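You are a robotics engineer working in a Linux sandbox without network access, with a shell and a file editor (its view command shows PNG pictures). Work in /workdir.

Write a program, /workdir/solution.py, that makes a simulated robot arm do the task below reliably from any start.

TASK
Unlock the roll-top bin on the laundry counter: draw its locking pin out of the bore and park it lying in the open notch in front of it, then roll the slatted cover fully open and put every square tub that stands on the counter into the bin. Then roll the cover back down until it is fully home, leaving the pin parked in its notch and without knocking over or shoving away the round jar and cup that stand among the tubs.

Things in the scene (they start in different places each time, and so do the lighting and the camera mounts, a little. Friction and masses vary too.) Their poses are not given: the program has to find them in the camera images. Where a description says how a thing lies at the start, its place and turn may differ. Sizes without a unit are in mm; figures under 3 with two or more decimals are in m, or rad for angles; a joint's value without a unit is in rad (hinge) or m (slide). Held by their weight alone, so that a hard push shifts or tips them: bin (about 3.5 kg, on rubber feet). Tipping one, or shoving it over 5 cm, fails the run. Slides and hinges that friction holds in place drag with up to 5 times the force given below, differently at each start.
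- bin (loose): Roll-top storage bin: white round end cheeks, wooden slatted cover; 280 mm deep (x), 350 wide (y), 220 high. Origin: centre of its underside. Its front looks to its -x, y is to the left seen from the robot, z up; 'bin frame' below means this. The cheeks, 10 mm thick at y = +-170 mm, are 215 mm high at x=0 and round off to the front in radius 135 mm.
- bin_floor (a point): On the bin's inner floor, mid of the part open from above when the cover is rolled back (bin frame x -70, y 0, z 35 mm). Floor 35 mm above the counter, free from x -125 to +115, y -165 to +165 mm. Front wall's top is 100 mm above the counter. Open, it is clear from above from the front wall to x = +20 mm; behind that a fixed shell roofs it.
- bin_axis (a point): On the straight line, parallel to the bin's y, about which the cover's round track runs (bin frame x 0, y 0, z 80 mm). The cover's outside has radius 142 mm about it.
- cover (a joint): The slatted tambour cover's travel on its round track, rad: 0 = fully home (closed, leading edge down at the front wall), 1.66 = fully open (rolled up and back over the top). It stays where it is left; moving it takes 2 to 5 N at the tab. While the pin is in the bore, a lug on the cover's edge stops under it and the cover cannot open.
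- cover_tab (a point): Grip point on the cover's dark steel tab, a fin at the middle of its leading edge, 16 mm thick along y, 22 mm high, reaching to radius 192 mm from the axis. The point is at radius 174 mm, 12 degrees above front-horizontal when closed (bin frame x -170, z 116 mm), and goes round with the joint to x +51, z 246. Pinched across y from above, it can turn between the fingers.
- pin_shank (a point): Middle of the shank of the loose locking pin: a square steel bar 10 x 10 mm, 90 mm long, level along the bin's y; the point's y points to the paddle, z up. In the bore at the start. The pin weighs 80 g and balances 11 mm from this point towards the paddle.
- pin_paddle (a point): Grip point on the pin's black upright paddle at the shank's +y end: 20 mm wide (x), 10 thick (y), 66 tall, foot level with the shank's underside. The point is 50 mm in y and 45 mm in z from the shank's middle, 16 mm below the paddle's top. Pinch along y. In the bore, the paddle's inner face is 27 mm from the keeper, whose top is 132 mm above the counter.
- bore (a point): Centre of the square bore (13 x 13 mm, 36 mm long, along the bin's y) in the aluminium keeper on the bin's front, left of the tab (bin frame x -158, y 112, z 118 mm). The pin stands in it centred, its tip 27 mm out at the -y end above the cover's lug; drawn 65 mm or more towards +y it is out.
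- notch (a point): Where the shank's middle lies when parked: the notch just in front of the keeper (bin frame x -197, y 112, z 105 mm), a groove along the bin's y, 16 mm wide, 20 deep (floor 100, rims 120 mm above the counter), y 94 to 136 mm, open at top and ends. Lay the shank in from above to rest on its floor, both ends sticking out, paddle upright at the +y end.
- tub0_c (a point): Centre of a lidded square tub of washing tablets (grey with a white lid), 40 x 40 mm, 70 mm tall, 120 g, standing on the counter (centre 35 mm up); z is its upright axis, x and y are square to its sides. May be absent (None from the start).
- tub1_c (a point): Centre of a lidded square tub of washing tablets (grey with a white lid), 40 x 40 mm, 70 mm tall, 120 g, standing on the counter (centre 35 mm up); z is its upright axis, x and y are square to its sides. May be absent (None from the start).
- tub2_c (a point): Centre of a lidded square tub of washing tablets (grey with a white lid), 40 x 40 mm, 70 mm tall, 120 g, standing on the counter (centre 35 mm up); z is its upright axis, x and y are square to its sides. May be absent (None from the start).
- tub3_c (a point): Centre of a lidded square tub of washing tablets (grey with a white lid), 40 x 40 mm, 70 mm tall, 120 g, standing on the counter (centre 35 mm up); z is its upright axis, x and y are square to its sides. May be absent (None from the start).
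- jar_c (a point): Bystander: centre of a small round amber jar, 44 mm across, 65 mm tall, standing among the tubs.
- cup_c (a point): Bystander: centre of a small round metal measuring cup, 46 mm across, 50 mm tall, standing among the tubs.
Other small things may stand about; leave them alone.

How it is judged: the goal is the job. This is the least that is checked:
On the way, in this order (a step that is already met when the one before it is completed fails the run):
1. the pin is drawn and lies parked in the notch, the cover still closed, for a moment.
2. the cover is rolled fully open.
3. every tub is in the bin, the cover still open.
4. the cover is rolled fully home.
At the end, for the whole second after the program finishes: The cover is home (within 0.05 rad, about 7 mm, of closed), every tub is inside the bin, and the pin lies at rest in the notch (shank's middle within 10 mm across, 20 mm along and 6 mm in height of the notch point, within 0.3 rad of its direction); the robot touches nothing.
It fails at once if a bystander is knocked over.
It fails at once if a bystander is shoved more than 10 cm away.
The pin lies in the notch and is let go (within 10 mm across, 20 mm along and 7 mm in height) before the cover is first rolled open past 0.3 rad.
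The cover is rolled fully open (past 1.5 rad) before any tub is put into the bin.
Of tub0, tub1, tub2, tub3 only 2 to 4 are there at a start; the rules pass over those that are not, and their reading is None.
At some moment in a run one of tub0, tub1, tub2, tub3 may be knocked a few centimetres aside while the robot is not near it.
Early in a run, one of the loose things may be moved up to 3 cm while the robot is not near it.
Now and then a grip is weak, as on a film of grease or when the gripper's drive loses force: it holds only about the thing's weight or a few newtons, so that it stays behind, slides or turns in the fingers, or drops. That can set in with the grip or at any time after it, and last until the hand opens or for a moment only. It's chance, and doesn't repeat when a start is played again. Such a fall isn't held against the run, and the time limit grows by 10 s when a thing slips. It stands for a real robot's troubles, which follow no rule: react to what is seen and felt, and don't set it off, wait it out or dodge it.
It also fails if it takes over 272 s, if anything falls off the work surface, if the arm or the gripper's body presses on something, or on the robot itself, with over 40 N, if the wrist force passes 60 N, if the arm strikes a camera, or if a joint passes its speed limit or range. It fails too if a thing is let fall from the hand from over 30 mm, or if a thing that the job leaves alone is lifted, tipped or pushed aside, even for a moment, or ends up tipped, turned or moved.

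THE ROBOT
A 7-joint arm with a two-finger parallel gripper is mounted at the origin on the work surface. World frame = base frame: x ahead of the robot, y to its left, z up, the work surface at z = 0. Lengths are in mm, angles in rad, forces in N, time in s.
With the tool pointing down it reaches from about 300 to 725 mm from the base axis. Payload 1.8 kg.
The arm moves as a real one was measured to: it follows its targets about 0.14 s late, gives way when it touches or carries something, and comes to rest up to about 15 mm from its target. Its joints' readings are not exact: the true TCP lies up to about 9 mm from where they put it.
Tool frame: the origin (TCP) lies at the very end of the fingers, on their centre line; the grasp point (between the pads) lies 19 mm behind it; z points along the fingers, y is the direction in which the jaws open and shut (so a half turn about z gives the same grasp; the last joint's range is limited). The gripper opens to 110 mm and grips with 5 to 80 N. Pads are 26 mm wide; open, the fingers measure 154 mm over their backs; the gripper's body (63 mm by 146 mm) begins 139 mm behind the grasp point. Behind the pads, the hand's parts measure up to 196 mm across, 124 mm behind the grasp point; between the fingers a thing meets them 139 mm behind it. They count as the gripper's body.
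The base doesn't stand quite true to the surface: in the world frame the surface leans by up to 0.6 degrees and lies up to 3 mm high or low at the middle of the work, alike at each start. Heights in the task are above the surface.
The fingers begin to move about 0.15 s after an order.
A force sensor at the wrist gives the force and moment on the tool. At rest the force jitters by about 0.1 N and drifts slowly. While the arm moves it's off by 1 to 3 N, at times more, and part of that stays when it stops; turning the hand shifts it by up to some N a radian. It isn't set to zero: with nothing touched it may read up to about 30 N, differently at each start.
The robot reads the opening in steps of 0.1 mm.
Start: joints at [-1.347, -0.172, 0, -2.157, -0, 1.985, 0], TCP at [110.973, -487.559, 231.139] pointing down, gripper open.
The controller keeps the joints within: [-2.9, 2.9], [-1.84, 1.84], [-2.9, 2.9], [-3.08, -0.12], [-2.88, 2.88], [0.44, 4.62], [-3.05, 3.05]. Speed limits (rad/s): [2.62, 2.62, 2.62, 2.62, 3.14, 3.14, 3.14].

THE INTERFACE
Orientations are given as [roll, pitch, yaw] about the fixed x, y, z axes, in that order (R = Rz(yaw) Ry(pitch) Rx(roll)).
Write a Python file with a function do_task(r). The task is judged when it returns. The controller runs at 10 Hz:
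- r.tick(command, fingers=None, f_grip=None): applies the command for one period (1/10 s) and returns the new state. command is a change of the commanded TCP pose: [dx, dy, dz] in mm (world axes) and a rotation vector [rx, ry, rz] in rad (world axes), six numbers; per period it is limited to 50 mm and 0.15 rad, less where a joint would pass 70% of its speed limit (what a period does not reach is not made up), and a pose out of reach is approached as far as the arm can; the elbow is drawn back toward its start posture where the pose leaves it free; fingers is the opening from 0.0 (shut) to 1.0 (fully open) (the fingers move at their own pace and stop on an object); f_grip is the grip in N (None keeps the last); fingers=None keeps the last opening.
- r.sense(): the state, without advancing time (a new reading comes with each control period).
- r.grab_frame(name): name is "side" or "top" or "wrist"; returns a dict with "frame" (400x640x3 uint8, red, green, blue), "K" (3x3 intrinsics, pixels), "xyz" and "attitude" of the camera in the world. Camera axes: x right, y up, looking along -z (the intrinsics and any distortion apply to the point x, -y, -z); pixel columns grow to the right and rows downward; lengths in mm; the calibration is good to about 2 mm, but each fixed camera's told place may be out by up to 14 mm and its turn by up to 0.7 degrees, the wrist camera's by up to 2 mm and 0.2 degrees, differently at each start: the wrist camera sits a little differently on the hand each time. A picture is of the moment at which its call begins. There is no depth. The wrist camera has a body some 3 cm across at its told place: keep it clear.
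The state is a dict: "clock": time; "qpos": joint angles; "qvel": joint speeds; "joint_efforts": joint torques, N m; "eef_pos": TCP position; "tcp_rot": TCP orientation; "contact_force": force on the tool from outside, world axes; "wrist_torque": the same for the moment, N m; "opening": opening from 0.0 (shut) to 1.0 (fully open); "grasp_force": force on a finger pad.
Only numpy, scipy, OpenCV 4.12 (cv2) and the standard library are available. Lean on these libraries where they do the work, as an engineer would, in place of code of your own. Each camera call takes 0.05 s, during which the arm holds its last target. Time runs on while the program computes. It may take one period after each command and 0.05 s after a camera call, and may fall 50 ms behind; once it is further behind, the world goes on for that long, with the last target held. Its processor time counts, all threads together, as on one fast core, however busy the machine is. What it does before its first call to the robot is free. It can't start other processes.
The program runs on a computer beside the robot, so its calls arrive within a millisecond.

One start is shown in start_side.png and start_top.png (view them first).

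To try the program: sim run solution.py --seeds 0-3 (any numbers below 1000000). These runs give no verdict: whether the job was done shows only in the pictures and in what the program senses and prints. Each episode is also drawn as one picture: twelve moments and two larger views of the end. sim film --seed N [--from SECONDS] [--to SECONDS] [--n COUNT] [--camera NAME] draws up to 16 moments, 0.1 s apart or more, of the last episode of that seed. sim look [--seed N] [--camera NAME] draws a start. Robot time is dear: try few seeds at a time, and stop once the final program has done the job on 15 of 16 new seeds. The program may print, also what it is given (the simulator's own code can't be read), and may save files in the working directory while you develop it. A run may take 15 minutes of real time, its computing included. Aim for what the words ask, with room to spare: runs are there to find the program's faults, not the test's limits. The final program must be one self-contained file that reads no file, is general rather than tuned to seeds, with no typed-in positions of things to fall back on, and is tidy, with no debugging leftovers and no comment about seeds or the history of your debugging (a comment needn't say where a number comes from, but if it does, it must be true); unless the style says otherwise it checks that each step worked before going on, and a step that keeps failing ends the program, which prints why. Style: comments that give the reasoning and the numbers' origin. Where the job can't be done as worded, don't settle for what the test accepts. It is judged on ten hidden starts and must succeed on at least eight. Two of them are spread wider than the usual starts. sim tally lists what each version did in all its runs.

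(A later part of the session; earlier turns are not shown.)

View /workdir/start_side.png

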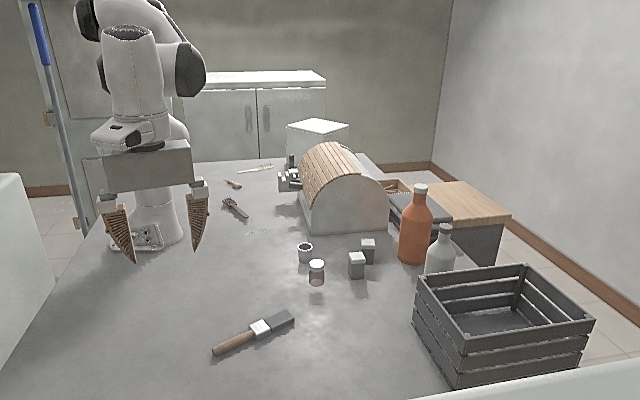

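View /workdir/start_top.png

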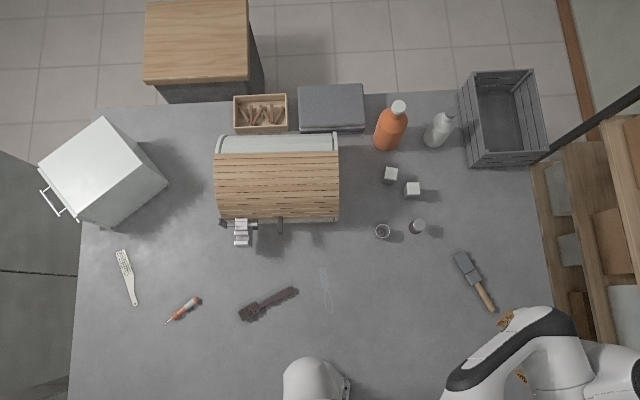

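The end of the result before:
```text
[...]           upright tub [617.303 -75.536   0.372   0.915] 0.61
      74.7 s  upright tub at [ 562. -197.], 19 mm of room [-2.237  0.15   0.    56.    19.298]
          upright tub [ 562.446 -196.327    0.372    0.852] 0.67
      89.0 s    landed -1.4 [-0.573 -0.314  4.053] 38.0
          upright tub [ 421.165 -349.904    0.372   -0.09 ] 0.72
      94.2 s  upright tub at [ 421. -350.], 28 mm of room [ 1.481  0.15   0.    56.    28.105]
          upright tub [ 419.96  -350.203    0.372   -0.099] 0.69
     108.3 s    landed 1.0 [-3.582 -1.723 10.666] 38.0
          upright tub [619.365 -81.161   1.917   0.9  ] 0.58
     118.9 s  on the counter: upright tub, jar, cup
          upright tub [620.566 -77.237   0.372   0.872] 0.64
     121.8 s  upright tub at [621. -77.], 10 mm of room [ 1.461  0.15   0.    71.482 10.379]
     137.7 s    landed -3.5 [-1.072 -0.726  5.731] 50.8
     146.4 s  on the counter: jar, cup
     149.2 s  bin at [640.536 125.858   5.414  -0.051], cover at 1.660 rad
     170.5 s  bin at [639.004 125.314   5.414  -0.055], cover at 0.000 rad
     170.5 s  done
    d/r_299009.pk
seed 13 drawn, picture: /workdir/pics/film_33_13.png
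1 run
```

```bash
cd /workdir; python3 - <<'E'
from ed import *
import re
between('src/2scene.py','def fallen_pin','def find_things','''def fallen_pin(name, turn, height, *parts):
    """A way for the pin to rest on the counter, with `parts` (about its middle) on top."""
    outline = np.vstack(parts)
    outline[:, 2] += height
    return Shape(name, outline, np.arange(40) * np.pi / 20, rest=(turn, height))


def pin_frame(pin):
    """Place and rotation of a fallen pin's frame."""
    turn, height = pin.shape.rest
    return pin.pose[:3] + height * UP, Rot.from_euler("z", pin.pose[3]) * turn


# The steel shank is brighter than the counter, and the paddle darker.
SHANK_TOP = rectangle(-5, 5, -45, 43, 5, 1, 6)
FALLEN_PINS = (
    fallen_pin("upright pin", Rot.identity(), 5,
               SHANK_TOP, rectangle(-10, 10, 45, 55, 61, -1, 2.5)),
    fallen_pin("pin on its back", Rot.from_euler("x", -np.pi / 2), 55,
               rectangle(-10, 10, -5, 61, -45, -1, 7), rectangle(-5, 5, -5, 5, 45, 1, 2)),
    *(fallen_pin("pin on its side", Rot.from_euler("y", side * np.pi / 2), 9,
                 SHANK_TOP, rectangle(side * 28 - 33, side * 28 + 33, 45, 55, 11, -1, 7))
      for side in (1, -1)))


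''')
sub('src/2scene.py',('''# How a thing looks from above, the turns to try it at, the turn after which it
# can be gripped the same way, and the height to grip it at.
Shape = namedtuple("Shape", "name outline turns period grip_z")''','''# How a thing looks from above, and the turns to try it at. Tubs also have the turn
# after which they can be gripped the same way and the height to grip them at; a
# fallen pin has the rotation and height of its frame.
Shape = namedtuple("Shape", "name outline turns period grip_z rest", defaults=[None] * 3)'''),
("[0], None, None)","[0])"),("np.pi / 2, 50.0)","np.pi / 2, 53.0)"),
('            print("     ", thing.shape.name, thing.pose, round(thing.score, 2))\n',''),
('''"""The bin's pose in a wrist picture, within `search` of `pose`; None if not there.''','''"""The bin's pose in a wrist picture, within `search` of `pose`; and its match.'''),
("return pose if match([view], LOCK, pose)[0] > 0.25 else None","return pose, match([view], LOCK, pose)[0]"),
("(unless the view is too close for that)","(unless that is to be kept)"),
("# --------------------------------------------------- tubs and what is near them\n# Their poses are those of the middle of their underside.","# ------------------------------------------------------ things on the counter\n# Their poses are those of the spot on the counter under their middle."))
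between('src/5task.py','    def locate_bin','    def overview','''    def locate_bin(self, view, search=12, keep_height=True):
        pose, score = fit_bin(view, self.bin, self.travel, search, keep_height)
        if score < 0.5:    # it may have been moved
            pose, score = max((pose, score), fit_bin(view, self.bin, self.travel, 60, keep_height),
                              key=lambda fit: fit[1])
        if score < 0.25:    # measured: the keeper matches at 0.45 or better
            raise StepFailed("the bin's keeper is not in the wrist camera's picture")
        self.bin = pose

''')
s=open('src/5task.py').read()
s=re.sub(r'\n +self\.say\(f"  [^\n]*','',s)
s=re.sub(r'\n +self\.say\(f"pin at [^\n]*','',s)
s=s.replace('''            ok = arm.move([self.at(point + held) for point in points], None, speed, until, limit=limit)
            return ok''','''            path = [self.at(point + held) for point in points]
            return arm.move(path, speed=speed, until=until, limit=limit)''').replace("self.locate_bin(view, 12)","self.locate_bin(view)").replace(" {np.array(grasp)}","")
open('src/5task.py','w').write(s)
sub('src/3arm.py',("        self._heading = np.zeros(7)","        self._zero = self._unloaded = None\n        self._heading = np.zeros(7)"))
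E
sh b.sh; cat -n solution.py | sed -n '205,2000p' | cut -c3- | head -c 29000; awk 'length>100{print FILENAME": "FNR}' solution.py
```

```bash
cd /workdir; cat src/5task.py
```

```text
 205	    return total / np.maximum(seen, len(outline))
 206	
 207	
 208	def best_match(views, outline, poses, blur):
 209	    return poses[np.argmax(match(views, outline, poses, blur))]
 210	
 211	
 212	def refine(views, outline, pose, sigma, reach=(3.0, 2.0, 1.5)):
 213	    """Least-squares fit of the pose to the nearest edges, to a fraction of a pixel.
 214	
 215	    `sigma` is how far each of x, y, z, yaw is expected to be from the first
 216	    guess; `reach` is how many pixels far edges are sought, round by round.
 217	    """
 218	    guess, sigma = np.array(pose, float), np.asarray(sigma, float)
 219	    warm, sign = outline[:, 6:7] == WARMTH, outline[:, 7:8]
 220	    change = np.zeros(4)
 221	    for limit in reach:
 222	        offsets, pairs = spread(limit + 0.5, 0.25), []
 223	        for view in views:
 224	            pixels, normals = (a[0] for a in
 225	                               view.project_edges(*placed(outline, guess + change * sigma)))
 226	            probe = pixels[:, None] + offsets[:, None] * normals[:, None]
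 227	            smooth = cv2.GaussianBlur(view.layers, (0, 0), 0.7)
 228	            step = (sample(smooth, probe + 0.6 * normals[:, None])
 229	                    - sample(smooth, probe - 0.6 * normals[:, None]))
 230	            step = np.where(warm, step[..., 1], step[..., 0])
 231	            step = np.where(sign == 0, np.abs(step), step * sign)
 232	            k = np.argmax(step * np.exp(-0.25 * (offsets / limit) ** 2), 1)
 233	            rows = np.arange(len(k))
 234	            good = ((step[rows, k] > 0.03) & (np.abs(offsets[k]) <= limit)
 235	                    & sample(view.usable, probe, cv2.INTER_NEAREST).all(1))
 236	            pairs.append((view, outline[good, :3], probe[rows, k][good], normals[good]))
 237	
 238	        def residuals(x):
 239	            at = guess + x * sigma
 240	            return np.concatenate([((view.project(to_world(at, p)) - found) * n).sum(1)
 241	                                   for view, p, found, n in pairs] + [x])
 242	
 243	        change = least_squares(residuals, change, loss="soft_l1", f_scale=0.5, max_nfev=8).x
 244	    return guess + change * sigma
 245	
 246	
 247	def peaks(scores, poses, floor, count, apart=30):
 248	    """The best poses that score over `floor`, no two at the same place."""
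 249	    scores, found = scores.copy(), []
 250	    while len(found) < count and scores.max() > floor:
 251	        found.append(poses[np.argmax(scores)])
 252	        scores[np.linalg.norm(poses[:, :2] - found[-1][:2], axis=1) < apart] = 0
 253	    return found
 254	
 255	
 256	# ------------------------------------------------------------------- the bin
 257	
 258	AXIS_Z, COVER_R, BIN_HALF_Y, FLOOR_Z = 80.0, 142.0, 175.0, 35.0
 259	COVER_OPEN = 1.66
 260	TAB_HOME = np.radians(12)
 261	COVER_SPAN = np.array([0.14, 1.79])    # measured: the closed cover's two edges
 262	BORE = np.array([-158.0, 112.0, 118.0])
 263	NOTCH = np.array([-197.0, 112.0, 105.0])
 264	
 265	# The bright tops of the keeper and of the notch's rims; their x sizes are measured.
 266	LOCK = np.vstack([rectangle(-175.5, -140.5, 94, 130, 132, 1),
 267	                  rectangle(-217, -205, 94, 136, 120, 1),
 268	                  line((-189, 136, 120), (-189, 94, 120), 1)])
 269	FRONT_WALL = rectangle(-135, -125, -160, 160, 100, 1, step=8)    # its top, measured
 270	
 271	
 272	def track_axes(angle):
 273	    """Rows: outward, the bin's y, and the way of opening, at an angle on the track."""
 274	    c, s = np.cos(angle), np.sin(angle)
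 275	    return np.array([[-c, 0, s], [0, 1, 0], [s, 0, c]])
 276	
 277	
 278	def on_track(angle, radius, y=0.0):
 279	    return radius * track_axes(angle)[0] + [0, y, AXIS_Z]
 280	
 281	
 282	def cover_outline(travel, eye, step=6.0):
 283	    """Border of the wood that is in sight from `eye` (bin frame), and the tab."""
 284	    facing = np.arctan2(eye[2] - AXIS_Z, -eye[0])
 285	    horizon = np.arccos(COVER_R / np.hypot(eye[0], eye[2] - AXIS_Z))
 286	    lo, hi = np.clip(COVER_SPAN + travel, facing - horizon, facing + horizon)
 287	    arc = np.linspace(lo, hi, 8)
 288	    border = ([on_track(a, COVER_R, -BIN_HALF_Y) for a in arc]
 289	              + [on_track(a, COVER_R, BIN_HALF_Y) for a in arc[::-1]])
 290	    if lo > facing:    # the leading edge shows its face, which is 7 mm thick
 291	        border[0], border[-1] = (on_track(lo, COVER_R - 7, y) for y in (-BIN_HALF_Y, BIN_HALF_Y))
 292	    wood = [line(border[i - 1], border[i], 1, WARMTH, step) for i in range(len(border))]
 293	    angle = TAB_HOME + travel
 294	    tab = box(on_track(angle, 167), (25, 8, 11), eye, -1, track_axes(angle), step=step / 2)
 295	    return np.vstack(wood + [tab])
 296	
 297	
 298	def find_bin_roughly(top):
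 299	    """The closed cover in the top picture, anywhere in the arm's reach ahead."""
 300	    outline = cover_outline(0, top.eye - [550, 0, 0], step=30)
 301	    poses = grid(np.arange(420, 760, 10), spread(450, 10), [0], spread(0.6, 0.06))
 302	    pose = best_match([top], outline, poses, 2.5)
 303	    outline = cover_outline(0, to_local(pose, top.eye))
 304	    pose = refine([top], outline, pose, [10, 10, 0.1, 0.05])
 305	    if match([top], outline, pose)[0] < 0.25:
 306	        raise StepFailed("the bin is not in the top camera's picture")
 307	    return pose
 308	
 309	
 310	def bin_outline(view, pose, travel):
 311	    parts = [LOCK, cover_outline(travel, to_local(pose, view.eye))]
 312	    return np.vstack(parts + [FRONT_WALL] * int(travel > 0.8))
 313	
 314	
 315	def fit_bin(view, pose, travel, search, keep_height=False):
 316	    """The bin's pose in a wrist picture, within `search` of `pose`; and its match.
 317	
 318	    The keeper and notch fix its place; the cover's long edges add its turn and,
 319	    by how far apart they look, its height (unless that is to be kept).
 320	    """
 321	    rise = 0 if keep_height else 8
 322	    if search > 12:
 323	        shifts = grid(spread(search, 5), spread(search, 5), [0], spread(0.2, 0.025))
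 324	        pose = best_match([view], bin_outline(view, pose, travel)[::3], pose + shifts, 2.5)
 325	    shifts = grid(spread(12, 1.5), spread(12, 1.5), spread(rise, 8), [0])
 326	    pose = best_match([view], LOCK, pose + shifts, 1.3)
 327	    # Turn and distance are then sought with the keeper kept on its line of sight.
 328	    bore = to_world(pose, BORE)
 329	    sight = (bore - view.eye) / (bore - view.eye)[2]
 330	    poses = np.array([[*(bore + up * sight - turned(BORE, pose[3] + turn)), pose[3] + turn]
 331	                      for up, turn in grid(spread(2 * rise, 2), spread(0.06, 0.005))])
 332	    outline = bin_outline(view, pose, travel)
 333	    pose = best_match([view], outline, poses, 1.3)
 334	    pose = refine([view], outline, pose, [8, 8, rise, 0.05], reach=(4, 3, 2, 1.5))
 335	    return pose, match([view], LOCK, pose)[0]
 336	
 337	
 338	def fit_travel(view, pose):
 339	    """How far the cover is rolled open, from a picture that shows its edges and tab."""
 340	    eye = to_local(pose, view.eye)
 341	
 342	    def best(trials, blur):
 343	        return max(trials, key=lambda t: match([view], cover_outline(t, eye), pose, blur)[0])
 344	
 345	    return best(best(np.arange(0, 1.7, 0.035), 2.5) + spread(0.04, 0.005), 0.8)
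 346	
 347	
 348	# ------------------------------------------------------------------- the pin
 349	# Its pose is that of the shank's middle.
 350	
 351	# The paddle's top, and both ends of the shank (its middle may be in the bore).
 352	PIN = np.vstack([rectangle(-9.7, 9.7, 45.3, 54.7, 61, step=2), line((-5, -45, 5), (5, -45, 5)),
 353	                 *(line((x, a, 5), (x, b, 5)) for x in (-5, 5) for a, b in ((-45, -20), (26, 44)))])
 354	
 355	
 356	def fit_pin(view, pose, shifts):
 357	    """The upright pin, sought at `pose` plus each of `shifts` (in its frame); and its match."""
 358	    poses = pose + np.c_[turned(shifts[:, :3], pose[3]), shifts[:, 3]]
 359	    pose = refine([view], PIN, best_match([view], PIN, poses, 0.8), [3, 3, 0.1, 0.05], (2, 1.5))
 360	    return pose, match([view], PIN, pose)[0]
 361	
 362	
 363	# ------------------------------------------------------ things on the counter
 364	# Their poses are those of the spot on the counter under their middle.
 365	
 366	TUB_WIDTH = 40.0
 367	
 368	# How a thing looks from above, and the turns to try it at. Tubs also have the turn
 369	# after which they can be gripped the same way and the height to grip them at; a
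 370	# fallen pin has the rotation and height of its frame.
 371	Shape = namedtuple("Shape", "name outline turns period grip_z rest", defaults=[None] * 3)
 372	Thing = namedtuple("Thing", "shape pose score")
 373	QUARTER = np.arange(6) * np.pi / 12
 374	# Gripped above its middle it hangs upright, and the fingertips clear flat clutter.
 375	UPRIGHT = Shape("upright tub", rectangle(-20, 20, -20, 20, 70, 1, 6), QUARTER, np.pi / 2, 53.0)
 376	# Measured: the grey body is 37 wide and the white lid 12 thick.
 377	UPTURNED = Shape("upturned tub", rectangle(-18.5, 18.5, -18.5, 18.5, 70, 0, 6),
 378	                 QUARTER, np.pi / 2, 53.0)
 379	LYING = Shape("lying tub",
 380	              np.vstack([rectangle(23, 35, -20, 20, 40, 1, 6),
 381	                         line((-35, -18.5, 39), (-35, 18.5, 39), step=6),
 382	                         *(line((-35, y, 39), (23, y, 39), step=6) for y in (-18.5, 18.5))]),
 383	              np.arange(28) * np.pi / 14, np.pi, 34.0)
 384	JAR = Shape("jar", circle(20, 65, 1, 24), [0])    # its lid, measured
 385	# The cup's thin rim is bright or dull as the light falls, so either way counts.
 386	CUP = Shape("cup", np.vstack([circle(r, 50, 0, 24) for r in (20.5, 23)]), [0])
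 387	# Measured: the two bottles at the back, as (height, radius) of body and cap.
 388	BOTTLES = (((150, 45), (240, 20)), ((128, 35), (200, 15)))
 389	
 390	# Measured: real lids match at 0.55 or better, the paintbrush's ferrule at up to 0.4.
 391	POSSIBLE, CERTAIN = 0.33, 0.47
 392	
 393	
 394	def fallen_pin(name, turn, height, *parts):
 395	    """A way for the pin to rest on the counter, with `parts` (about its middle) on top."""
 396	    outline = np.vstack(parts)
 397	    outline[:, 2] += height
 398	    return Shape(name, outline, np.arange(40) * np.pi / 20, rest=(turn, height))
 399	
 400	
 401	def pin_frame(pin):
 402	    """Place and rotation of a fallen pin's frame."""
 403	    turn, height = pin.shape.rest
 404	    return pin.pose[:3] + height * UP, Rot.from_euler("z", pin.pose[3]) * turn
 405	
 406	
 407	# The steel shank is brighter than the counter, and the paddle darker.
 408	SHANK_TOP = rectangle(-5, 5, -45, 43, 5, 1, 6)
 409	FALLEN_PINS = (
 410	    fallen_pin("upright pin", Rot.identity(), 5,
 411	               SHANK_TOP, rectangle(-10, 10, 45, 55, 61, -1, 2.5)),
 412	    fallen_pin("pin on its back", Rot.from_euler("x", -np.pi / 2), 55,
 413	               rectangle(-10, 10, -5, 61, -45, -1, 7), rectangle(-5, 5, -5, 5, 45, 1, 2)),
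 414	    *(fallen_pin("pin on its side", Rot.from_euler("y", side * np.pi / 2), 9,
 415	                 SHANK_TOP, rectangle(side * 28 - 33, side * 28 + 33, 45, 55, 11, -1, 7))
 416	      for side in (1, -1)))
 417	
 418	
 419	def find_things(views, places, shapes, earlier_views=()):
 420	    """Things of these shapes at any of `places` (x, y, z), the clearest first.
 421	
 422	    A lid's square also fits a circle of its size fairly well, and the other way
 423	    round, so each find is given the shape that fits it best. With
 424	    `earlier_views`, only what was not there then is returned.
 425	    """
 426	    rise = 4 if len(views) > 1 else 0    # one view says little about height
 427	    nearby = grid(spread(2, 1), spread(2, 1), spread(rise, 2), spread(0.1, 0.05))
 428	    finds = []
 429	    for shape in shapes:
 430	        poses = np.vstack([np.c_[places, np.full(len(places), turn)] for turn in shape.turns])
 431	        for pose in peaks(match(views, shape.outline[::2], poses, 1.5), poses, 0.2, 8):
 432	            pose = best_match(views, shape.outline, pose + nearby, 0.8)
 433	            pose = refine(views, shape.outline, pose, [2, 2, rise, 0.1], (1.5,))
 434	            score = match(views, shape.outline, pose)[0]
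 435	            if score > POSSIBLE and match(earlier_views, shape.outline, pose)[0] < score / 2:
 436	                finds.append(Thing(shape, pose, score))
 437	    kept = []
 438	    for thing in sorted(finds, key=lambda find: -find.score):
 439	        # There is only one jar, one cup and one pin.
 440	        second = thing.shape.period is None and any(o.shape is thing.shape for o in kept)
 441	        if not second and all(apart(thing.pose, other.pose) > 33 for other in kept):
 442	            kept.append(thing)
 443	    return kept
 444	
 445	
 446	def find_bottles(top, small_things):
 447	    """The bottles in the top picture, as upright cylinders (x, y, radius, height)."""
 448	    # The top camera is up to 30 mm out; things already placed by the wrist camera show how.
 449	    shifts = grid(spread(36, 1.5), spread(36, 1.5), [0], [0])
 450	    error = shifts[np.argmax(sum(match([top], thing.shape.outline, thing.pose + shifts)
 451	                                 for thing in small_things))]
 452	    places = grid(np.arange(450, 900, 3), np.arange(-640, 0, 3), [0])
 453	    away = places - top.eye
 454	    poses = np.c_[places, np.arctan2(away[:, 1], away[:, 0])]
 455	    taken, cylinders = [thing.pose + error for thing in small_things], []
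 456	    for (body, radius), (height, cap) in BOTTLES:
 457	        for spot in taken:    # lids and rims look like caps
 458	            poses = poses[np.linalg.norm(poses[:, :2] - spot[:2], axis=1) > 65]
 459	        sides = [line((0, y, 0), (0, y, body), step=20) for y in (-radius, radius)]
 460	        foot = circle(radius, 2, 0, 10, np.pi / 2, 3 * np.pi / 2)
 461	        outline = np.vstack([circle(cap, height, 0, 12), foot, *sides])
 462	        for pose in peaks(match([top], outline, poses), poses, 0.25, 1):
 463	            taken.append(pose)
 464	            # Body, shoulder and neck, with 8 mm for what error remains.
 465	            cylinders += [(*(pose - error)[:2], r + 8, h + 8) for r, h in
 466	                          ((radius, body), ((radius + cap) / 2, body + 25), (cap, height))]
 467	    return cylinders
 468	
 469	
 470	# ------------------------------------------------------------------- the arm
 471	
 472	PAD_BACK = 19.0    # from the fingertips back to the grasp point
 473	WRIST_BACK = 348.0    # and back to the last joint (measured)
 474	CAMERA = np.array([80.0, -20.0, -221.0])    # in the tool frame, as the camera reports it
 475	FULL_OPENING = 110.0
 476	
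 477	# Link table (a, d, twist) of a Franka arm; it reproduces this arm's TCP readings.
 478	LINKS = [(0, 333, 0), (0, 0, -1), (0, 316, 1), (82.5, 0, 1), (-82.5, 384, -1), (0, 0, 1), (88, 0, 1)]
 479	FLANGE = 107.0
 480	# Measured from joint torques against tracking error: springs on the joints
 481	# (N m/rad) and on the flange (N/m, N m/rad), and joint friction (N m).
 482	JOINT_SPRINGS = np.diag([40.0, 30, 50, 25, 35, 25, 10])
 483	FLANGE_SPRINGS = np.diag([400e-6] * 3 + [15.0] * 3)    # N/m scaled for lengths in mm
 484	FRICTION = np.array([0.3, 1.1, 0.4, 1.0, 0.35, 0.25, 0.3])
 485	
 486	
 487	def jacobians(q, tcp):
 488	    """Jacobians of the TCP and of the flange."""
 489	    frame, origins, axes = np.eye(4), [], []
 490	    for (a, d, twist), angle in zip(LINKS, q):
 491	        ca, sa, c, s = 1 - abs(twist), twist, np.cos(angle), np.sin(angle)
 492	        frame = frame @ [[c, -s, 0, a], [s * ca, c * ca, -sa, -d * sa],
 493	                         [s * sa, c * sa, ca, d * ca], [0, 0, 0, 1]]
 494	        origins.append(frame[:3, 3])
 495	        axes.append(frame[:3, 2])
 496	    return [np.c_[np.cross(axes, point - origins), axes].T
 497	            for point in (tcp, origins[-1] + FLANGE * axes[-1])]
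 498	
 499	
 500	def hand(yaw, lean=0.0):
 501	    """Fingers down, jaws across `yaw`; `lean` tips the hand away from its camera."""
 502	    return Rot.from_euler("xyz", [np.pi, -lean, yaw])
 503	
 504	
 505	def fingertips(grasp_point, rot):
 506	    return grasp_point + rot.apply([0, 0, PAD_BACK])
 507	
 508	
 509	def within_reach(tcp, rot):
 510	    """The point, drawn towards the base as far as is needed to reach it."""
 511	    wrist = tcp - rot.apply([0, 0, WRIST_BACK])
 512	    # From the shoulder (333 up) the arm spans 720, of which 695 is used; then comes 88 more.
 513	    furthest = 88 + np.sqrt(695 ** 2 - (wrist[2] - 333) ** 2)
 514	    return tcp - np.r_[wrist[:2], 0] * max(0, 1 - furthest / np.linalg.norm(wrist[:2]))
 515	
 516	
 517	def twist(pos, rot, from_pos, from_rot):
 518	    return np.r_[pos - from_pos, (rot * from_rot.inv()).as_rotvec()]
 519	
 520	
 521	class Arm:
 522	    """Makes the soft, sticky arm follow a path to about a millimetre.
 523	
 524	    Left alone, its joints stick anywhere in a band some 10 mm wide at the TCP.
 525	    So the command is the goal plus a push against each joint's friction plus a
 526	    PI correction of the measured pose.
 527	    """
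 528	
 529	    def __init__(self, robot):
 530	        self.robot = robot
 531	        self.state = robot.sense()
 532	        self.goal, self.goal_rot = self.pos, self.rot
 533	        self._sent = (self.pos, self.rot)
 534	        self._recent = [self._sent] * 3
 535	        self._integral = np.zeros(6)
 536	        self._zero = self._unloaded = None
 537	        self._heading = np.zeros(7)    # -1 to 1: which way each joint is being pushed
 538	        self.tare()
 539	
 540	    @property
 541	    def pos(self):
 542	        return np.array(self.state["eef_pos"])
 543	
 544	    @property
 545	    def rot(self):
 546	        return Rot.from_euler("xyz", self.state["tcp_rot"])
 547	
 548	    @property
 549	    def force(self):
 550	        return self.state["contact_force"] - self._zero
 551	
 552	    @property
 553	    def gap(self):
 554	        return self.state["opening"] * FULL_OPENING
 555	
 556	    def tare(self):
 557	        """Notes the present state, at rest and touching nothing, as free of load."""
 558	        self._zero = np.array(self.state["contact_force"])
 559	        self._unloaded = self._integral.copy()
 560	
 561	    def step(self, goal=None, goal_rot=None, yield_along=(), gap=None, grip=None):
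 562	        """One control period. Along `yield_along` it nulls force, not position error."""
 563	        goal = self.goal if goal is None else np.asarray(goal, float)
 564	        goal_rot = self.goal_rot if goal_rot is None else goal_rot
 565	        pos, rot = self.pos, self.rot
 566	        # The arm runs 1.4 periods late, so it is compared with the goal of then.
 567	        error = 0.4 * twist(*self._recent[0], pos, rot) + 0.6 * twist(*self._recent[1], pos, rot)
 568	        for axis in yield_along:
 569	            error[:3] += axis * (np.clip(axis @ self.force, -6, 6) - axis @ error[:3])
 570	
 571	        at_tcp, at_flange = jacobians(self.state["qpos"], pos)
 572	        to_joints = np.linalg.pinv(at_tcp)
 573	        stuck = np.abs(self.state["qvel"]) < 0.006
 574	        wanted = to_joints @ twist(goal, goal_rot, self.goal, self.goal_rot) / 0.001
 575	        nudge = 0.3 * stuck * np.clip(to_joints @ error / 0.002, -1, 1)
 576	        self._heading = np.clip(self._heading + wanted + nudge, -1, 1)
 577	        springs = JOINT_SPRINGS + at_flange.T @ FLANGE_SPRINGS @ at_flange
 578	        push = at_tcp @ np.linalg.solve(springs, 0.8 * FRICTION * self._heading)
 579	
 580	        # Gains are about half of those at which a model of the arm begins to swing.
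 581	        self._integral += 0.2 * error
 582	        offset = push + 0.4 * error + self._integral
 583	        target = (goal + offset[:3], Rot.from_rotvec(offset[3:]) * goal_rot)
 584	        self.state = self.robot.tick(twist(*target, *self._sent),
 585	                                     None if gap is None else gap / FULL_OPENING, grip)
 586	        self._sent, self.goal, self.goal_rot = target, goal, goal_rot
 587	        self._recent = self._recent[1:] + [(goal, goal_rot)]
 588	        if np.linalg.norm(goal - self.pos) > 90:
 589	            raise StepFailed("the arm is blocked or cannot reach")
 590	
 591	    def move(self, points, rot=None, speed=250.0, until=None, gap=None, limit=20.0):
 592	        """Goes through the points, rounding the corners. False if it stopped early.
 593	
 594	        It stops when `until()` is true or the force passes `limit`.
 595	        """
 596	        path = np.vstack([self.goal, points])
 597	        start, end = (r.as_euler("xyz") for r in (self.goal_rot, self.goal_rot if rot is None else rot))
 598	        # Yaw is counted from the arm's bearing, so the last joint never turns through its stop.
 599	        for angles, point in ((start, path[0]), (end, path[-1])):
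 600	            angles[2] = bearing(point) + wrap(angles[2] - bearing(point))
 601	        sweep = np.r_[wrap(end[0] - start[0]), end[1:] - start[1:]]
 602	        distance = np.r_[0, np.cumsum(np.linalg.norm(np.diff(path, axis=0), axis=1) + 1e-6)]
 603	        ticks = int(10 * max(distance[-1] / speed, np.linalg.norm(sweep) / 1.0)) + 1
 604	        # A running mean over 0.5 s eases the start, the corners and the stop.
 605	        shares = np.r_[np.zeros(4), np.arange(1, ticks + 1) / ticks, np.ones(4)]
 606	        for window in np.lib.stride_tricks.sliding_window_view(shares, 5):
 607	            goal = [np.interp(window * distance[-1], distance, axis).mean() for axis in path.T]
 608	            self.step(goal, Rot.from_euler("xyz", start + window.mean() * sweep), gap=gap)
 609	            if np.linalg.norm(self.force) > limit or (until and until()):
 610	                self.halt()
 611	                return False
 612	        return True
 613	
 614	    def travel(self, points, rot=None, speed=250.0, gap=None):
 615	        """A move through free space."""
 616	        if not self.move(points, rot, speed, gap=gap):
 617	            self.relax()
 618	            raise StepFailed("the hand ran into something")
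 619	
 620	    def halt(self):
 621	        """Takes where the arm is for its goal."""
 622	        self.goal = self.pos
 623	        self._recent = [(self.goal, self.goal_rot)] * 3
 624	
 625	    def relax(self):
 626	        """Takes back the push built up since the last tare, so nothing springs free."""
 627	        loaded = self._integral.copy()
 628	        for share in np.linspace(0.25, 1, 4):
 629	            self.halt()
 630	            self.step()
 631	            self._integral = loaded + share * (self._unloaded - loaded)
 632	        self.halt()
 633	
 634	    def settle(self, within=1.0, ticks=20):
 635	        calm = 0
 636	        for _ in range(ticks):
 637	            self.step()
 638	            off = twist(self.goal, self.goal_rot, self.pos, self.rot)
 639	            # 200 mm is about the lever from the fingertips to the camera.
 640	            near = max(np.linalg.norm(off[:3]), 200 * np.linalg.norm(off[3:]) / 2) < within
 641	            calm = calm + 1 if near else 0
 642	            if calm == 2:
 643	                break
 644	
 645	    def jaws(self, gap, grip=None):
 646	        """Moves the fingers and returns their gap once they have stopped."""
 647	        for tick in range(15):
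 648	            before = self.gap
 649	            self.step(gap=gap, grip=grip, yield_along=np.eye(3) * 0.5)
 650	            if tick >= 3 and abs(self.gap - before) < 0.3:
 651	                break
 652	        self.halt()
 653	        return self.gap
 654	
 655	    def grasp(self, width, grip, open_gap):
 656	        """Closes on a thing at least that wide; takes hold anew if the grip feels weak."""
 657	        for _ in range(3):
 658	            # Measured: the pads give about 2 mm, and more on an edge.
 659	            if not width - 7 < self.jaws(0, grip) < open_gap - 8:
 660	                return False
 661	            if self.state["grasp_force"] > 0.7 * grip:
 662	                break
 663	            self.jaws(open_gap)
 664	        return True
 665	
 666	    def look(self):
 667	        """A wrist picture, taken once the hand is nearly still."""
 668	        self.settle(3.0, 6)
 669	        return View(self.robot.grab_frame("wrist"), self.state)
 670	
 671	
 672	# ----------------------------------------------------------- choosing a grasp
 673	
 674	PIN_GAP = 30.0
 675	# The hand's yaw and lean, how far it grips the tub off its middle (along tool x),
 676	# how far the jaws open, and the least distance to anything else.
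 677	Grasp = namedtuple("Grasp", "yaw lean shift gap room")
 678	
 679	
 680	def hand_points(gap):
 681	    """Points on the hand's outside (tool frame, from the grasp point)."""
 682	    half = gap / 2
 683	    body = max(73, half + 43)
 684	    return np.vstack([
 685	        grid((-13, 0, 13), (-half, half, -half - 12, half + 12), (PAD_BACK, 0)),    # pads
 686	        grid((-13, 0, 13), (-half - 22, half + 22), (-20, -50)),    # the fingers' backs
 687	        grid((-22, 0, 22), (-half - 43, half + 43), (-80, -105)),    # their holders
 688	        grid((-32, 0, 32), np.linspace(-body, body, 9), (-124, -150, -175, -200)),
 689	        grid((60, 100), (-40, -20, 0), (-185, -220))])    # the camera
 690	
 691	
 692	def bin_distance(points):
 693	    """Roughly how far points (bin frame) are from the bin with its cover."""
 694	    x, y, z = points.T
 695	    round_part = np.hypot(x, np.maximum(z - AXIS_Z, 0)) - COVER_R
 696	    return np.maximum(round_part, np.abs(y) - BIN_HALF_Y)
 697	
 698	
 699	def plan_grasp(tub, cylinders, bin_pose, blocked_yaws):
 700	    """The way to grip the tub that keeps the hand furthest from everything else.
 701	
 702	    Leaning about the jaws' axis keeps the pads flat on the tub and swings the
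 703	    hand's body away from the bin or a bottle. There is always some lean, which
 704	    later keeps the camera off the open cover's tab. Where there is no room to
 705	    grip it square, the jaws open wider and turn the tub as they close.
 706	    """
 707	    centre = tub.pose[:3] + tub.shape.grip_z * UP
 708	    skews = spread(0.2 if tub.shape is LYING else np.pi / 4, np.pi / 16)
 709	    x, y, radius, height = np.reshape(cylinders, (-1, 4)).T
 710	    options = []
 711	    for turn, skew in grid(np.arange(0, 6, tub.shape.period), skews):
 712	        yaw = wrap(tub.pose[3] + turn + skew)
 713	        if abs(wrap(yaw - bearing(centre))) > 2.5:    # the last joint turns 3.05 either way
 714	            continue
 715	        # The tub's width as the jaws see it, and 8 mm to spare on each side.
 716	        gap = TUB_WIDTH * (np.cos(skew) + abs(np.sin(skew))) + 16
 717	        outside = hand_points(gap)
 718	        for lean, shift in grid((0.15, 0.3, 0.45), (0, -7, 7) if skew == 0 else (0,)):
 719	            rot = hand(yaw, lean)
 720	            points = centre + turned([shift, 0, 0], yaw) + rot.apply(outside)
 721	            beside = np.hypot(points[:, :1] - x, points[:, 1:2] - y) - radius
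 722	            room = np.maximum(beside, points[:, 2:] - tub.pose[2] - height).min(
 723	                initial=bin_distance(to_local(bin_pose, points)).min())
 724	            # Costs, in mm of room that they are worth. The wrist is 330 mm up the hand.
 725	            wrist = np.linalg.norm((centre - rot.apply([0, 0, 330]))[:2])
 726	            cost = (8 * lean + 0.4 * abs(shift) + (8 + 6 * abs(skew)) * (skew != 0)
 727	                    + 1.5 * abs(yaw - bin_pose[3]) + max(0, wrist - 700, 260 - wrist)
 728	                    + 20 * sum(abs(wrap(yaw - other, np.pi)) < 0.4 for other in blocked_yaws))
 729	            # The first 8 mm of room count double, and more than 22 is not needed.
 730	            options.append((min(room, 22) + min(room, 8) - cost, Grasp(yaw, lean, shift, gap, room)))
 731	    return max(options)[1]
 732	
 733	
 734	def plan_pin_rescue(pin, bin_pose):
 735	    """A grasp that suits the fallen pin both where it lies and in the notch.
 736	
 737	    A pin on its side or back has to make a quarter turn, so the hand takes it
 738	    slanting one way and delivers it slanting the other. Returns the fingertips'
 739	    place and the hand's rotation in the pin's frame, or None if nothing fits.
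 740	    """
 741	    grasps = []
 742	    for flip, slant in grid((0, np.pi), spread(1.05, 0.15)):
 743	        # On the paddle, with the jaws along the shank; or across the shank's tip,
 744	        # which sticks out of the notch.
 745	        grasps.append(([2.5 * np.sign(slant), 50, 28], Rot.from_euler("y", slant) * hand(flip)))
 746	        if slant > 0.5:
 747	            grasps.append(([0, -33, -8], Rot.from_euler("x", slant) * hand(flip + np.pi / 2)))
 748	    outside = hand_points(PIN_GAP) - [0, 0, PAD_BACK]
 749	
 750	    def room(tip, rot, origin, turn, block=None):
 751	        tcp, held = origin + turn.apply(tip), turn * rot
 752	solution.py: 478
solution.py: 597
solution.py: 730
solution.py: 754
solution.py: 1087
solution.py: 1102
```

```text

# ------------------------------------------------------------------- the job

TRIES = 4
PIN_GRIP = 50.0
TAB_GRIP_R, TAB_GAP = 174.0, 40.0    # at that radius the fingertips stay 9 mm off the slats
# Places for tubs on the bin's floor, the back row first. The rows are staggered so
# that the fingers pass the tubs already there; the back row keeps to the middle,
# as the cheeks are high enough there to meet the hand's body.
SLOTS = ((-42, 42), (-42, -42), (-90, 92), (-90, -92), (-90, 0))
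CLEAR_Z = 310.0    # fingertips pass over the open cover's tab (270) and the bottles (240)


class Job:
    def __init__(self, robot):
        self.arm = Arm(robot)
        self.top = View(robot.grab_frame("top"))
        self.bin = find_bin_roughly(self.top)
        self.travel = 0.0    # of the cover
        self.drags = [5.0]    # the forces it has taken to roll it
        self.counter_z = None    # as the arm sees it
        self.first_views = None
        self.tubs, self.rounds, self.bottles = [], [], []
        self.phantoms = []    # what looked like a tub from afar, but not from close by
        self.blocked = []    # (tub pose, yaw) of grasps that did not work
        self.free_slots = list(SLOTS)

    def say(self, text):
        print(f"{self.arm.state['clock']:6.1f} s  {text}")

    def at(self, *point):
        """A point of the bin's frame, in the world."""
        return to_world(self.bin, np.ravel(point))

    def fly(self, point, rot, gap):
        """Straight up, then across above everything to a point at least CLEAR_Z high."""
        if self.arm.goal[2] < CLEAR_Z - 25:
            self.arm.travel([[*self.arm.goal[:2], CLEAR_Z - 15]])
        self.arm.travel([within_reach(point, rot)], rot, 300, gap)

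    def locate_bin(self, view, search=12, keep_height=True):
        pose, score = fit_bin(view, self.bin, self.travel, search, keep_height)
        if score < 0.5:    # it may have been moved
            pose, score = max((pose, score), fit_bin(view, self.bin, self.travel, 60, keep_height),
                              key=lambda fit: fit[1])
        if score < 0.25:    # measured: the keeper matches at 0.45 or better
            raise StepFailed("the bin's keeper is not in the wrist camera's picture")
        self.bin = pose

    def overview(self, first=False):
        """Measures the bin's pose and the cover's travel from above.

        Height and travel look alike from there, so the height is measured only
        the first time, when the cover is known to be home.
        """
        for _ in range(3):
            before = self.bin
            self.fly(self.at(-105, 90, 340), hand(self.bin[3], 0.05), FULL_OPENING)
            view = self.arm.look()
            # The top camera can be 25 mm out, and the bin may be moved 30 mm early on.
            self.locate_bin(view, 60 if first else 12, keep_height=not first)
            if not first:
                self.travel = np.clip(fit_travel(view, self.bin), 0, COVER_OPEN)
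                self.locate_bin(view)
            if apart(before, self.bin) < 15:    # else part of it may be out of the picture
                break
        self.say(f"bin at {self.bin.round(3)}, cover at {self.travel:.3f} rad")

    # -- the pin

    def find_pin(self):
        """The pin's pose from a close look at the lock, or None if it is not there."""
        self.arm.travel([self.at(-215, 135, 225)], hand(self.bin[3]), 200, FULL_OPENING)
        view = self.arm.look()
        self.locate_bin(view)
        finds = []
        # In the bore it rests 1.5 mm below the middle, the play being 3 mm.
        for seat, play in ((BORE - 1.5 * UP, 1.5), (NOTCH, 3)):
            shifts = grid(spread(play, 0.75), np.arange(-28, 40), [0], spread(0.05, 0.025))
            finds.append(fit_pin(view, np.r_[self.at(seat), self.bin[3]], shifts))
        pin, score = max(finds, key=lambda find: find[1])
        return pin if score > 0.43 else None

    def park_pin(self):
        for _ in range(TRIES):
            pin = self.find_pin()
            if pin is None:
                self.rescue_pin()
                continue
            off = np.abs(to_local(self.bin, pin[:3]) - NOTCH)
            if off[0] < 6 and off[1] < 10:
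                self.say("pin parked")
                return
            self.move_pin(pin)
        raise StepFailed("the pin will not go into the notch")

    def move_pin(self, pin):
        arm = self.arm
        # The pads cover 36 mm of the paddle; the tips stay 6 mm over the notch's rims.
        grasp = to_world(pin, [0, 50, 25])
        arm.travel([grasp + 60 * UP], hand(self.bin[3]), 150, gap=PIN_GAP)
        arm.settle(1.5, 8)
        arm.tare()
        if arm.move([grasp], speed=70, limit=8):
            arm.settle()
            if arm.grasp(10, PIN_GRIP, PIN_GAP):
                self.carry_pin(to_local(self.bin, pin[:3]))
        arm.relax()
        arm.jaws(PIN_GAP)
        arm.travel([[*arm.goal[:2], self.at(0, 0, 215)[2]]], speed=120)

    def carry_pin(self, shank):
        """Takes the gripped pin, whose middle is at `shank` (bin frame), to the notch."""
        arm = self.arm
        held = to_local(self.bin, arm.pos) - shank
        held[1] = 50    # the jaws have centred the paddle

        def lost():
            return arm.gap < 4

        def weak_in_bore():
            drawn = to_local(self.bin, arm.pos)[1] - held[1] - BORE[1]
            return arm.state["grasp_force"] < 0.7 * PIN_GRIP and drawn < 50

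        def go(points, speed, limit, until=lost):
            path = [self.at(point + held) for point in points]
            return arm.move(path, speed=speed, until=until, limit=limit)

        # 76 mm clears the bore (65) and the notch's end (69). Aiming 2 mm towards -y
        # leaves the pin's balance point 15 mm inside the notch's end.
        out = BORE + [0, 76, -0.5]
        seat = NOTCH - [0, 2, 0]
        over = seat + 32 * UP    # the shank's underside passes 12 mm above the rims
        route = [over]
        if abs(shank[0] - BORE[0]) < 6:
            if not go([out], 50, 15, lambda: lost() or weak_in_bore()):
                if not lost():    # back to where the bore holds it, for a new grip
                    go([shank], 50, 15)
                return
            route = [[out[0] - 10, out[1], over[2]], [over[0], out[1] - 8, over[2]], over]
        if not go(route, 90, 6) and not lost():
            # It has slid down in the fingers and met the notch's end: lift it over.
            here = to_local(self.bin, arm.pos) - held
            arm.relax()
            go([here + [0, 8, 0], here + [0, 8, 25], over + 25 * UP], 60, 12)
        if not lost():
            self.seat_pin(self.at(seat + held))

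    def seat_pin(self, seated):
        """Lowers the pin by feel; `seated` is where the fingertips should end up.

        If it lands early it is on a rim, or has slid in the fingers: then the
        places to either side are tried, and the one where it went lowest is used.
        """
        arm = self.arm

        def lower(aside):
            goal = seated + turned([aside, 0, 0], self.bin[3])
            arm.move([[*goal[:2], arm.goal[2]]], speed=40)
            arm.settle(ticks=12)
            arm.tare()
            arm.move([goal - 10 * UP], speed=25, limit=8,
                     until=lambda: arm.gap < 4 or arm.force[2] > 3.5)
            return arm.pos[2] - seated[2]

        early = {}
        for aside in (0, 4.5, -4.5):
            early[aside] = lower(aside)
            if early[aside] < 9 or arm.gap < 4:
                return
            arm.relax()
            arm.move([[*arm.goal[:2], seated[2] + max(early[aside] + 6, 26)]], speed=60)
        lower(min(early, key=lambda aside: early[aside] + abs(aside)))

    def rescue_pin(self):
        """Finds the pin on the counter round the lock, and takes it to the notch."""
        arm = self.arm
        views = []
        for x, y in ((-250, 170), (-200, 260)):
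            self.fly(self.at(x, y, 260), hand(self.bin[3], 0.1), FULL_OPENING)
            views.append(arm.look())
        places = grid(np.arange(-290, -50, 4), np.arange(70, 320, 4), [0])
        places = to_world(self.bin, places[bin_distance(places) > 0])
        pins = find_things(views, places, FALLEN_PINS)
        if not pins:
            raise StepFailed("the pin is not in the bore, in the notch or on the counter")
        pin = pins[0]
        pin.pose[2] = self.bin[2]
        self.say(f"{pin.shape.name} on the counter at {pin.pose[:2].round()}")
        grasp = plan_pin_rescue(pin, self.bin)
        if grasp is None:
            raise StepFailed("there is no room to grip the fallen pin")
        tip, rot = grasp
        origin, turn = pin_frame(pin)
        there = origin + turn.apply(tip)
        self.fly([*there[:2], CLEAR_Z], turn * rot, PIN_GAP)
        arm.tare()
        if arm.move([there + 35 * UP], speed=120, limit=8):
            arm.settle()
            arm.tare()
            arm.move([there], speed=30, limit=3.5)    # a fingertip may meet the counter
            arm.settle(ticks=8)
            if arm.grasp(10, PIN_GRIP, PIN_GAP):
                away = (there - self.bin[:3]) * [1, 1, 0]
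                clear = there + 40 * away / np.linalg.norm(away)
                upright = Rot.from_euler("z", self.bin[3])
                seated = self.at(NOTCH + tip - [0, 2, 0])
                arm.travel([there + 15 * UP, clear + 25 * UP, [*clear[:2], CLEAR_Z]], speed=150)
                self.fly([*seated[:2], CLEAR_Z], upright * rot, None)
                if arm.move([seated + 32 * UP], speed=100, limit=10):
                    self.seat_pin(seated)
        arm.relax()
        arm.jaws(PIN_GAP - 10)
        arm.travel([arm.goal + 70 * UP], speed=100)
        self.fly([*arm.goal[:2], CLEAR_Z], hand(self.bin[3]), PIN_GAP)

    # -- the cover

    def roll_cover(self, opening):
        """Rolls the cover to its end stop in strokes, and checks it by eye.

        The bin slides under about 13 N, and the tab twisting between still pads
        would add 5 N to the cover's own drag (both measured). So the hand turns
        with the tab and a little faster, which makes that friction help instead;
        the wrist has room for about a third of the way at a time.
        """
        end = COVER_OPEN if opening else 0.0
        for _ in range(TRIES):
            count = max(1, int(np.ceil(abs(end - self.travel) / 0.57)))
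            for n, target in enumerate(np.linspace(self.travel, end, count + 1)[1:]):
                if not self.stroke(target, 1 if opening else -1, n == 0, n == count - 1):
                    break
            self.arm.travel([self.arm.goal + 50 * UP], speed=120)
            self.overview()
            if abs(end - self.travel) < (0.05 if opening else 0.035):
                return
        raise StepFailed(f"the cover stays at {self.travel:.2f} rad")

    def pads_on_track(self):
        """The cover travel that the pads are at, and how far they are off the tab's circle."""
        x, y, z = to_local(self.bin, self.arm.pos - self.arm.rot.apply([0, 0, PAD_BACK]))
        return (np.arctan2(z - AXIS_Z, -x) - TAB_HOME,
                np.hypot(np.hypot(x, z - AXIS_Z) - TAB_GRIP_R, y))

    def stroke(self, target, way, first, last):
        """Pinches the tab, leads it to `target` (or the stop, if `last`) and lets go."""
        arm = self.arm
        middle = (self.travel + target) / 2

        def pose(travel):
            # Mid-stroke the wrist, 330 mm up the hand, is at a comfortable 470 mm.
            reach = np.linalg.norm(self.at(on_track(TAB_HOME + middle, TAB_GRIP_R))[:2])
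            lean = np.clip((reach - 470) / 330, -0.15, 0.55) - 1.12 * (travel - middle)
            rot = hand(self.bin[3], lean)
            return fingertips(self.at(on_track(TAB_HOME + travel, TAB_GRIP_R)), rot), rot

        start, rot = pose(self.travel)
        if first:
            self.fly([*start[:2], CLEAR_Z], rot, TAB_GAP)
            arm.travel([start + 45 * UP])
        arm.tare()
        if not arm.move([start], rot, 80, limit=12):
            arm.relax()
            return False
        arm.settle(1.5, 10)
        arm.tare()
        arm.grasp(16, 50, TAB_GAP)
        lead, done = self.travel, False
        for tick in range(100):
            travel, astray = self.pads_on_track()
            outward, across, along = turned(track_axes(TAB_HOME + travel), self.bin[3])
            drag, left = -way * along @ arm.force, way * (target - travel)
            # Leaving the circle means that the tab is slipping or the bin is sliding.
            if astray > 8 or drag > 22 or not 8 < arm.gap < 20:
                break
            if left > 0.2 and tick > 5:
                self.drags.append(drag)
            at_stop = left < 0.2 and drag > np.median(self.drags[-6:]) + (6 if way > 0 else 9)
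            # Pushing on at the open stop would shove the bin; at home it presses it down.
            done = (at_stop or left < (-0.03 if way > 0 else -0.1)) if last else left < 0.01
            if done:
                break
            # 55 mm/s, slower near the end, and never far ahead of the tab.
            lead += way * min(0.032, 0.008 * (tick + 1), max(0.012, 0.2 * left))
            lead = travel + np.clip(lead - travel, -0.1, 0.1)
            arm.step(*pose(lead), yield_along=(outward, across))
        arm.relax()
        self.travel = np.clip(self.pads_on_track()[0], 0, COVER_OPEN)
        arm.jaws(TAB_GAP)
        return done

    # -- the tubs

    def open_counter(self, levels, step):
        """Places on the counter that the arm can reach, outside the bin and its lock."""
        places = grid(np.arange(240, 780, step), np.arange(-640, 400, step), levels)
        x, y, _ = to_local(self.bin, places).T
        reach = np.linalg.norm(places[:, :2], axis=1)
        under_bin = (x > -150) & (y > -BIN_HALF_Y - 10) | (x > -260) & (y > 40)
        return places[~under_bin & (reach > 260) & (reach < 810)]

    def survey(self, expected=0):
        """Finds the tubs and round things from three sides; parallax rules out flat things."""
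        views = []
        for x, y in ((380, -400), (530, -300), self.at(-200, -280, 0)[:2]):
            self.fly([x, y, 340], hand(0, 0.08), FULL_OPENING)
            views.append(self.arm.look())
        # The counter can seem 12 mm high or low: 9 from the joints, 3 from the base.
        levels = [-6, 6] if self.counter_z is None else [self.counter_z]
        things = find_things(views, self.open_counter(levels, 4), (UPRIGHT, JAR, CUP))
        certain = [thing for thing in things if thing.score > CERTAIN]
        if self.counter_z is None:
            if not certain:
                raise StepFailed("nothing can be made out on the counter")
            self.counter_z, self.first_views = np.median([t.pose[2] for t in certain]), views
            self.bottles = find_bottles(self.top, certain)
        self.rounds = [thing for thing in things if thing.shape is not UPRIGHT]
        self.tubs = [thing for thing in things if thing.shape is UPRIGHT and not self.ruled_out(thing)]
        missing = expected - sum(tub.score > CERTAIN for tub in self.tubs)
        if missing > 0:
            # A fallen tub is grey on grey, and the paintbrush looks much like one;
            # but the brush was there from the start.
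            fallen = find_things(views, self.open_counter(levels, 5), (LYING, UPTURNED),
                                 self.first_views)
            self.tubs += [tub for tub in fallen if not self.ruled_out(tub)
                          and all(apart(tub.pose, t.pose) > 38 for t in certain)][:missing]
        for tub in self.tubs:
            tub.pose[2] = self.counter_z
        self.say("on the counter: " + ", ".join(t.shape.name for t in self.tubs + self.rounds))

    def ruled_out(self, tub):
        return tub.score < CERTAIN and any(
            tub.shape is other.shape and apart(tub.pose, other.pose) < 25 for other in self.phantoms)

    def look_again(self, tub, within):
        """The tub from close by, if it is within that distance of its place; and its neighbours."""
        reach = within + 40
        places = tub.pose[:3] + grid(spread(reach, 3), spread(reach, 3), [0])
        places = places[bin_distance(to_local(self.bin, places)) > 5]
        things = find_things([self.arm.look()], places, (tub.shape, JAR, CUP))
        # Grey edges on the grey counter never match as well as a white lid.
        things = [thing for thing in things
                  if thing.score > (CERTAIN if tub.shape is UPRIGHT else POSSIBLE)]
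        strays = [thing for thing in things if thing.shape is tub.shape
                  and apart(thing.pose, tub.pose) < within
                  and all(apart(thing.pose, other.pose) > 20 for other in self.tubs)]
        return min(strays, key=lambda thing: apart(thing.pose, tub.pose), default=None), things

    def plan(self, tub, neighbours=()):
        # 28 mm reaches a tub's corners, and gives the round things 5 mm to spare.
        others = [(*other.pose[:2], 28, 70) for other in (*self.tubs, *self.rounds, *neighbours)
                  if apart(other.pose, tub.pose) > 35]
        blocked = [yaw for pose, yaw in self.blocked if apart(pose, tub.pose) < 25]
        return plan_grasp(tub, others + self.bottles, self.bin, blocked)

    def confirm(self, tub):
        """Looks at the tub from above. Returns it and a grasp, or None if it is not there."""
        rot = hand(self.plan(tub).yaw, 0.15)
        point = np.r_[tub.pose[:2], CLEAR_Z]
        if to_local(self.bin, point)[0] > -COVER_R:
            # Beside the bin the camera must keep out, or the cheek hides the tub.
            camera_y = to_local(self.bin, point + rot.apply(CAMERA))[1]
            point -= turned([0, max(0, camera_y + BIN_HALF_Y + 50), 0], self.bin[3])
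        self.fly(point, rot, FULL_OPENING)
        # A knock moves an upright tub up to about 75 mm (measured).
        knockable = tub.shape is UPRIGHT and tub.score > CERTAIN
        seen, neighbours = self.look_again(tub, 100 if knockable else 15)
        return None if seen is None else (seen, self.plan(seen, neighbours))

    def pick(self, tub, grasp):
        """Goes down, aims once more from just above the tub, and grips it."""
        arm = self.arm
        rot = hand(grasp.yaw, grasp.lean)

        def tips(rise):
            middle = tub.pose[:3] + (tub.shape.grip_z + rise) * UP
            return fingertips(middle + turned([grasp.shift, 0, 0], grasp.yaw), rot)

        self.fly([*tips(0)[:2], CLEAR_Z], rot, grasp.gap)
        arm.settle(3.0, 6)
        arm.tare()
        clear = arm.move([tips(75)], speed=200 if grasp.room > 15 else 90, limit=8)
        # Next to the bin this second look is blocked; the first is good to about 2 mm.
        if clear and bin_distance(to_local(self.bin, tub.pose[None, :3]))[0] > 70:
            seen, _ = self.look_again(tub, 15)
            clear, tub = seen is not None, seen or tub
        if clear:
            arm.move([tips(60)], speed=80)
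            arm.settle(1.5, 10)
            arm.tare()
            clear = arm.move([tips(0)], speed=70 if grasp.room > 8 else 35, limit=5)
        if clear:
            arm.settle(1.5, 8)
            if arm.grasp(TUB_WIDTH, 40, grasp.gap):
                return True
        self.blocked.append((tub.pose, grasp.yaw))
        self.let_go(grasp.gap)
        return False

    def let_go(self, gap):
        self.arm.relax()
        self.arm.jaws(gap)
        self.arm.travel([self.arm.goal + 80 * UP], speed=120)

    def stow(self, shape, grasp):
        """Carries the tub in the hand into the bin. False if it was lost on the way."""
        arm = self.arm
        rot = hand(self.bin[3], grasp.lean)

        def lost():
            return arm.gap < TUB_WIDTH - 10

        def landed():
            return lost() or arm.force[2] > 3.5

        def tips(x, y, underside):
            return fingertips(self.at(x + grasp.shift, y, underside + shape.grip_z), rot)

        # It goes round the cheek (215 high) and over the front wall (100), so that a
        # tub that slips does not fall far. If that way is blocked, it tries higher.
        for height in (140, 170, 200):
            if not self.free_slots:
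                break
            # A tub on its side is 70 long, and must keep off the front wall.
            slot = np.maximum(self.free_slots[0], (-80 if shape is LYING else -90, -np.inf))
            x, y, _ = to_local(self.bin, arm.goal)
            route = [[*arm.goal[:2], tips(x, y, height)[2]]]
            if x > -185 and y < -BIN_HALF_Y:    # beside the bin: forward before turning
                route.append(tips(-185, min(y, -240), height))
            entry = [tips(-185, -110, height)] if y < -110 else []
            if (arm.move(route[:1], speed=150, until=lost, limit=14)
                    and all(arm.move([p], speed=200, until=lost, limit=14) for p in route[1:])
                    and arm.move(entry + [tips(*slot, height)], rot, 200, lost, limit=14)):
                arm.settle(2.0, 10)
                arm.tare()
                if arm.move([tips(*slot, FLOOR_Z + 12)], speed=90, until=landed, limit=10):
                    arm.move([tips(*slot, FLOOR_Z - 20)], speed=25, until=landed, limit=10)
                self.free_slots.pop(0)
                # A tub that has slid in the fingers lands early, but by less than the
                # 40 mm that a fallen tub underneath it would make.
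                if lost() or arm.pos[2] < tips(*slot, FLOOR_Z + 32)[2]:
                    self.let_go(max(arm.gap, TUB_WIDTH) + 13)
                    return True
            if lost():
                return False
            arm.relax()
        raise StepFailed("the way into the bin is blocked")

    def stow_tubs(self):
        """Stows tubs until a survey finds none; after any mishap it surveys anew."""
        self.survey()
        left = sum(tub.score > CERTAIN for tub in self.tubs)    # known not to be in the bin
        for _ in range(TRIES + 2):
            put_off = False
            while self.tubs:
                # The tub with the most room goes first, which frees the others.
                self.tubs.sort(key=lambda tub: self.plan(tub).room)
                tub = self.tubs.pop()
                confirmed = self.confirm(tub)
                if confirmed is None:
                    self.phantoms.append(tub)
                    continue
                tub, grasp = confirmed
                self.say(f"{tub.shape.name} at {tub.pose[:2].round()}, {grasp.room:.0f} mm of room")
                if grasp.room < 3 and self.tubs and not put_off:    # knocked into a corner
                    put_off = True
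                    self.tubs.append(tub)
                    continue
                left = max(left, 1 + sum(other.score > CERTAIN for other in self.tubs))
                if not (self.pick(tub, grasp) and self.stow(tub.shape, grasp)):
                    self.say("that tub did not reach the bin")
                    break
                left -= 1
            self.survey(left)
            if not self.tubs:
                if left > 0:
                    self.say(f"{left} lost tub(s) not on the counter, so taken to be in the bin")
                return
        raise StepFailed("a tub is still on the counter")

    def run(self):
        self.overview(first=True)
        self.park_pin()
        self.roll_cover(opening=True)
        self.stow_tubs()
        self.overview()
        self.roll_cover(opening=False)
        self.say("done")


def do_task(r):
    try:
        Job(r).run()
    except StepFailed as why:
        print(f"Stopped: {why}.")
```

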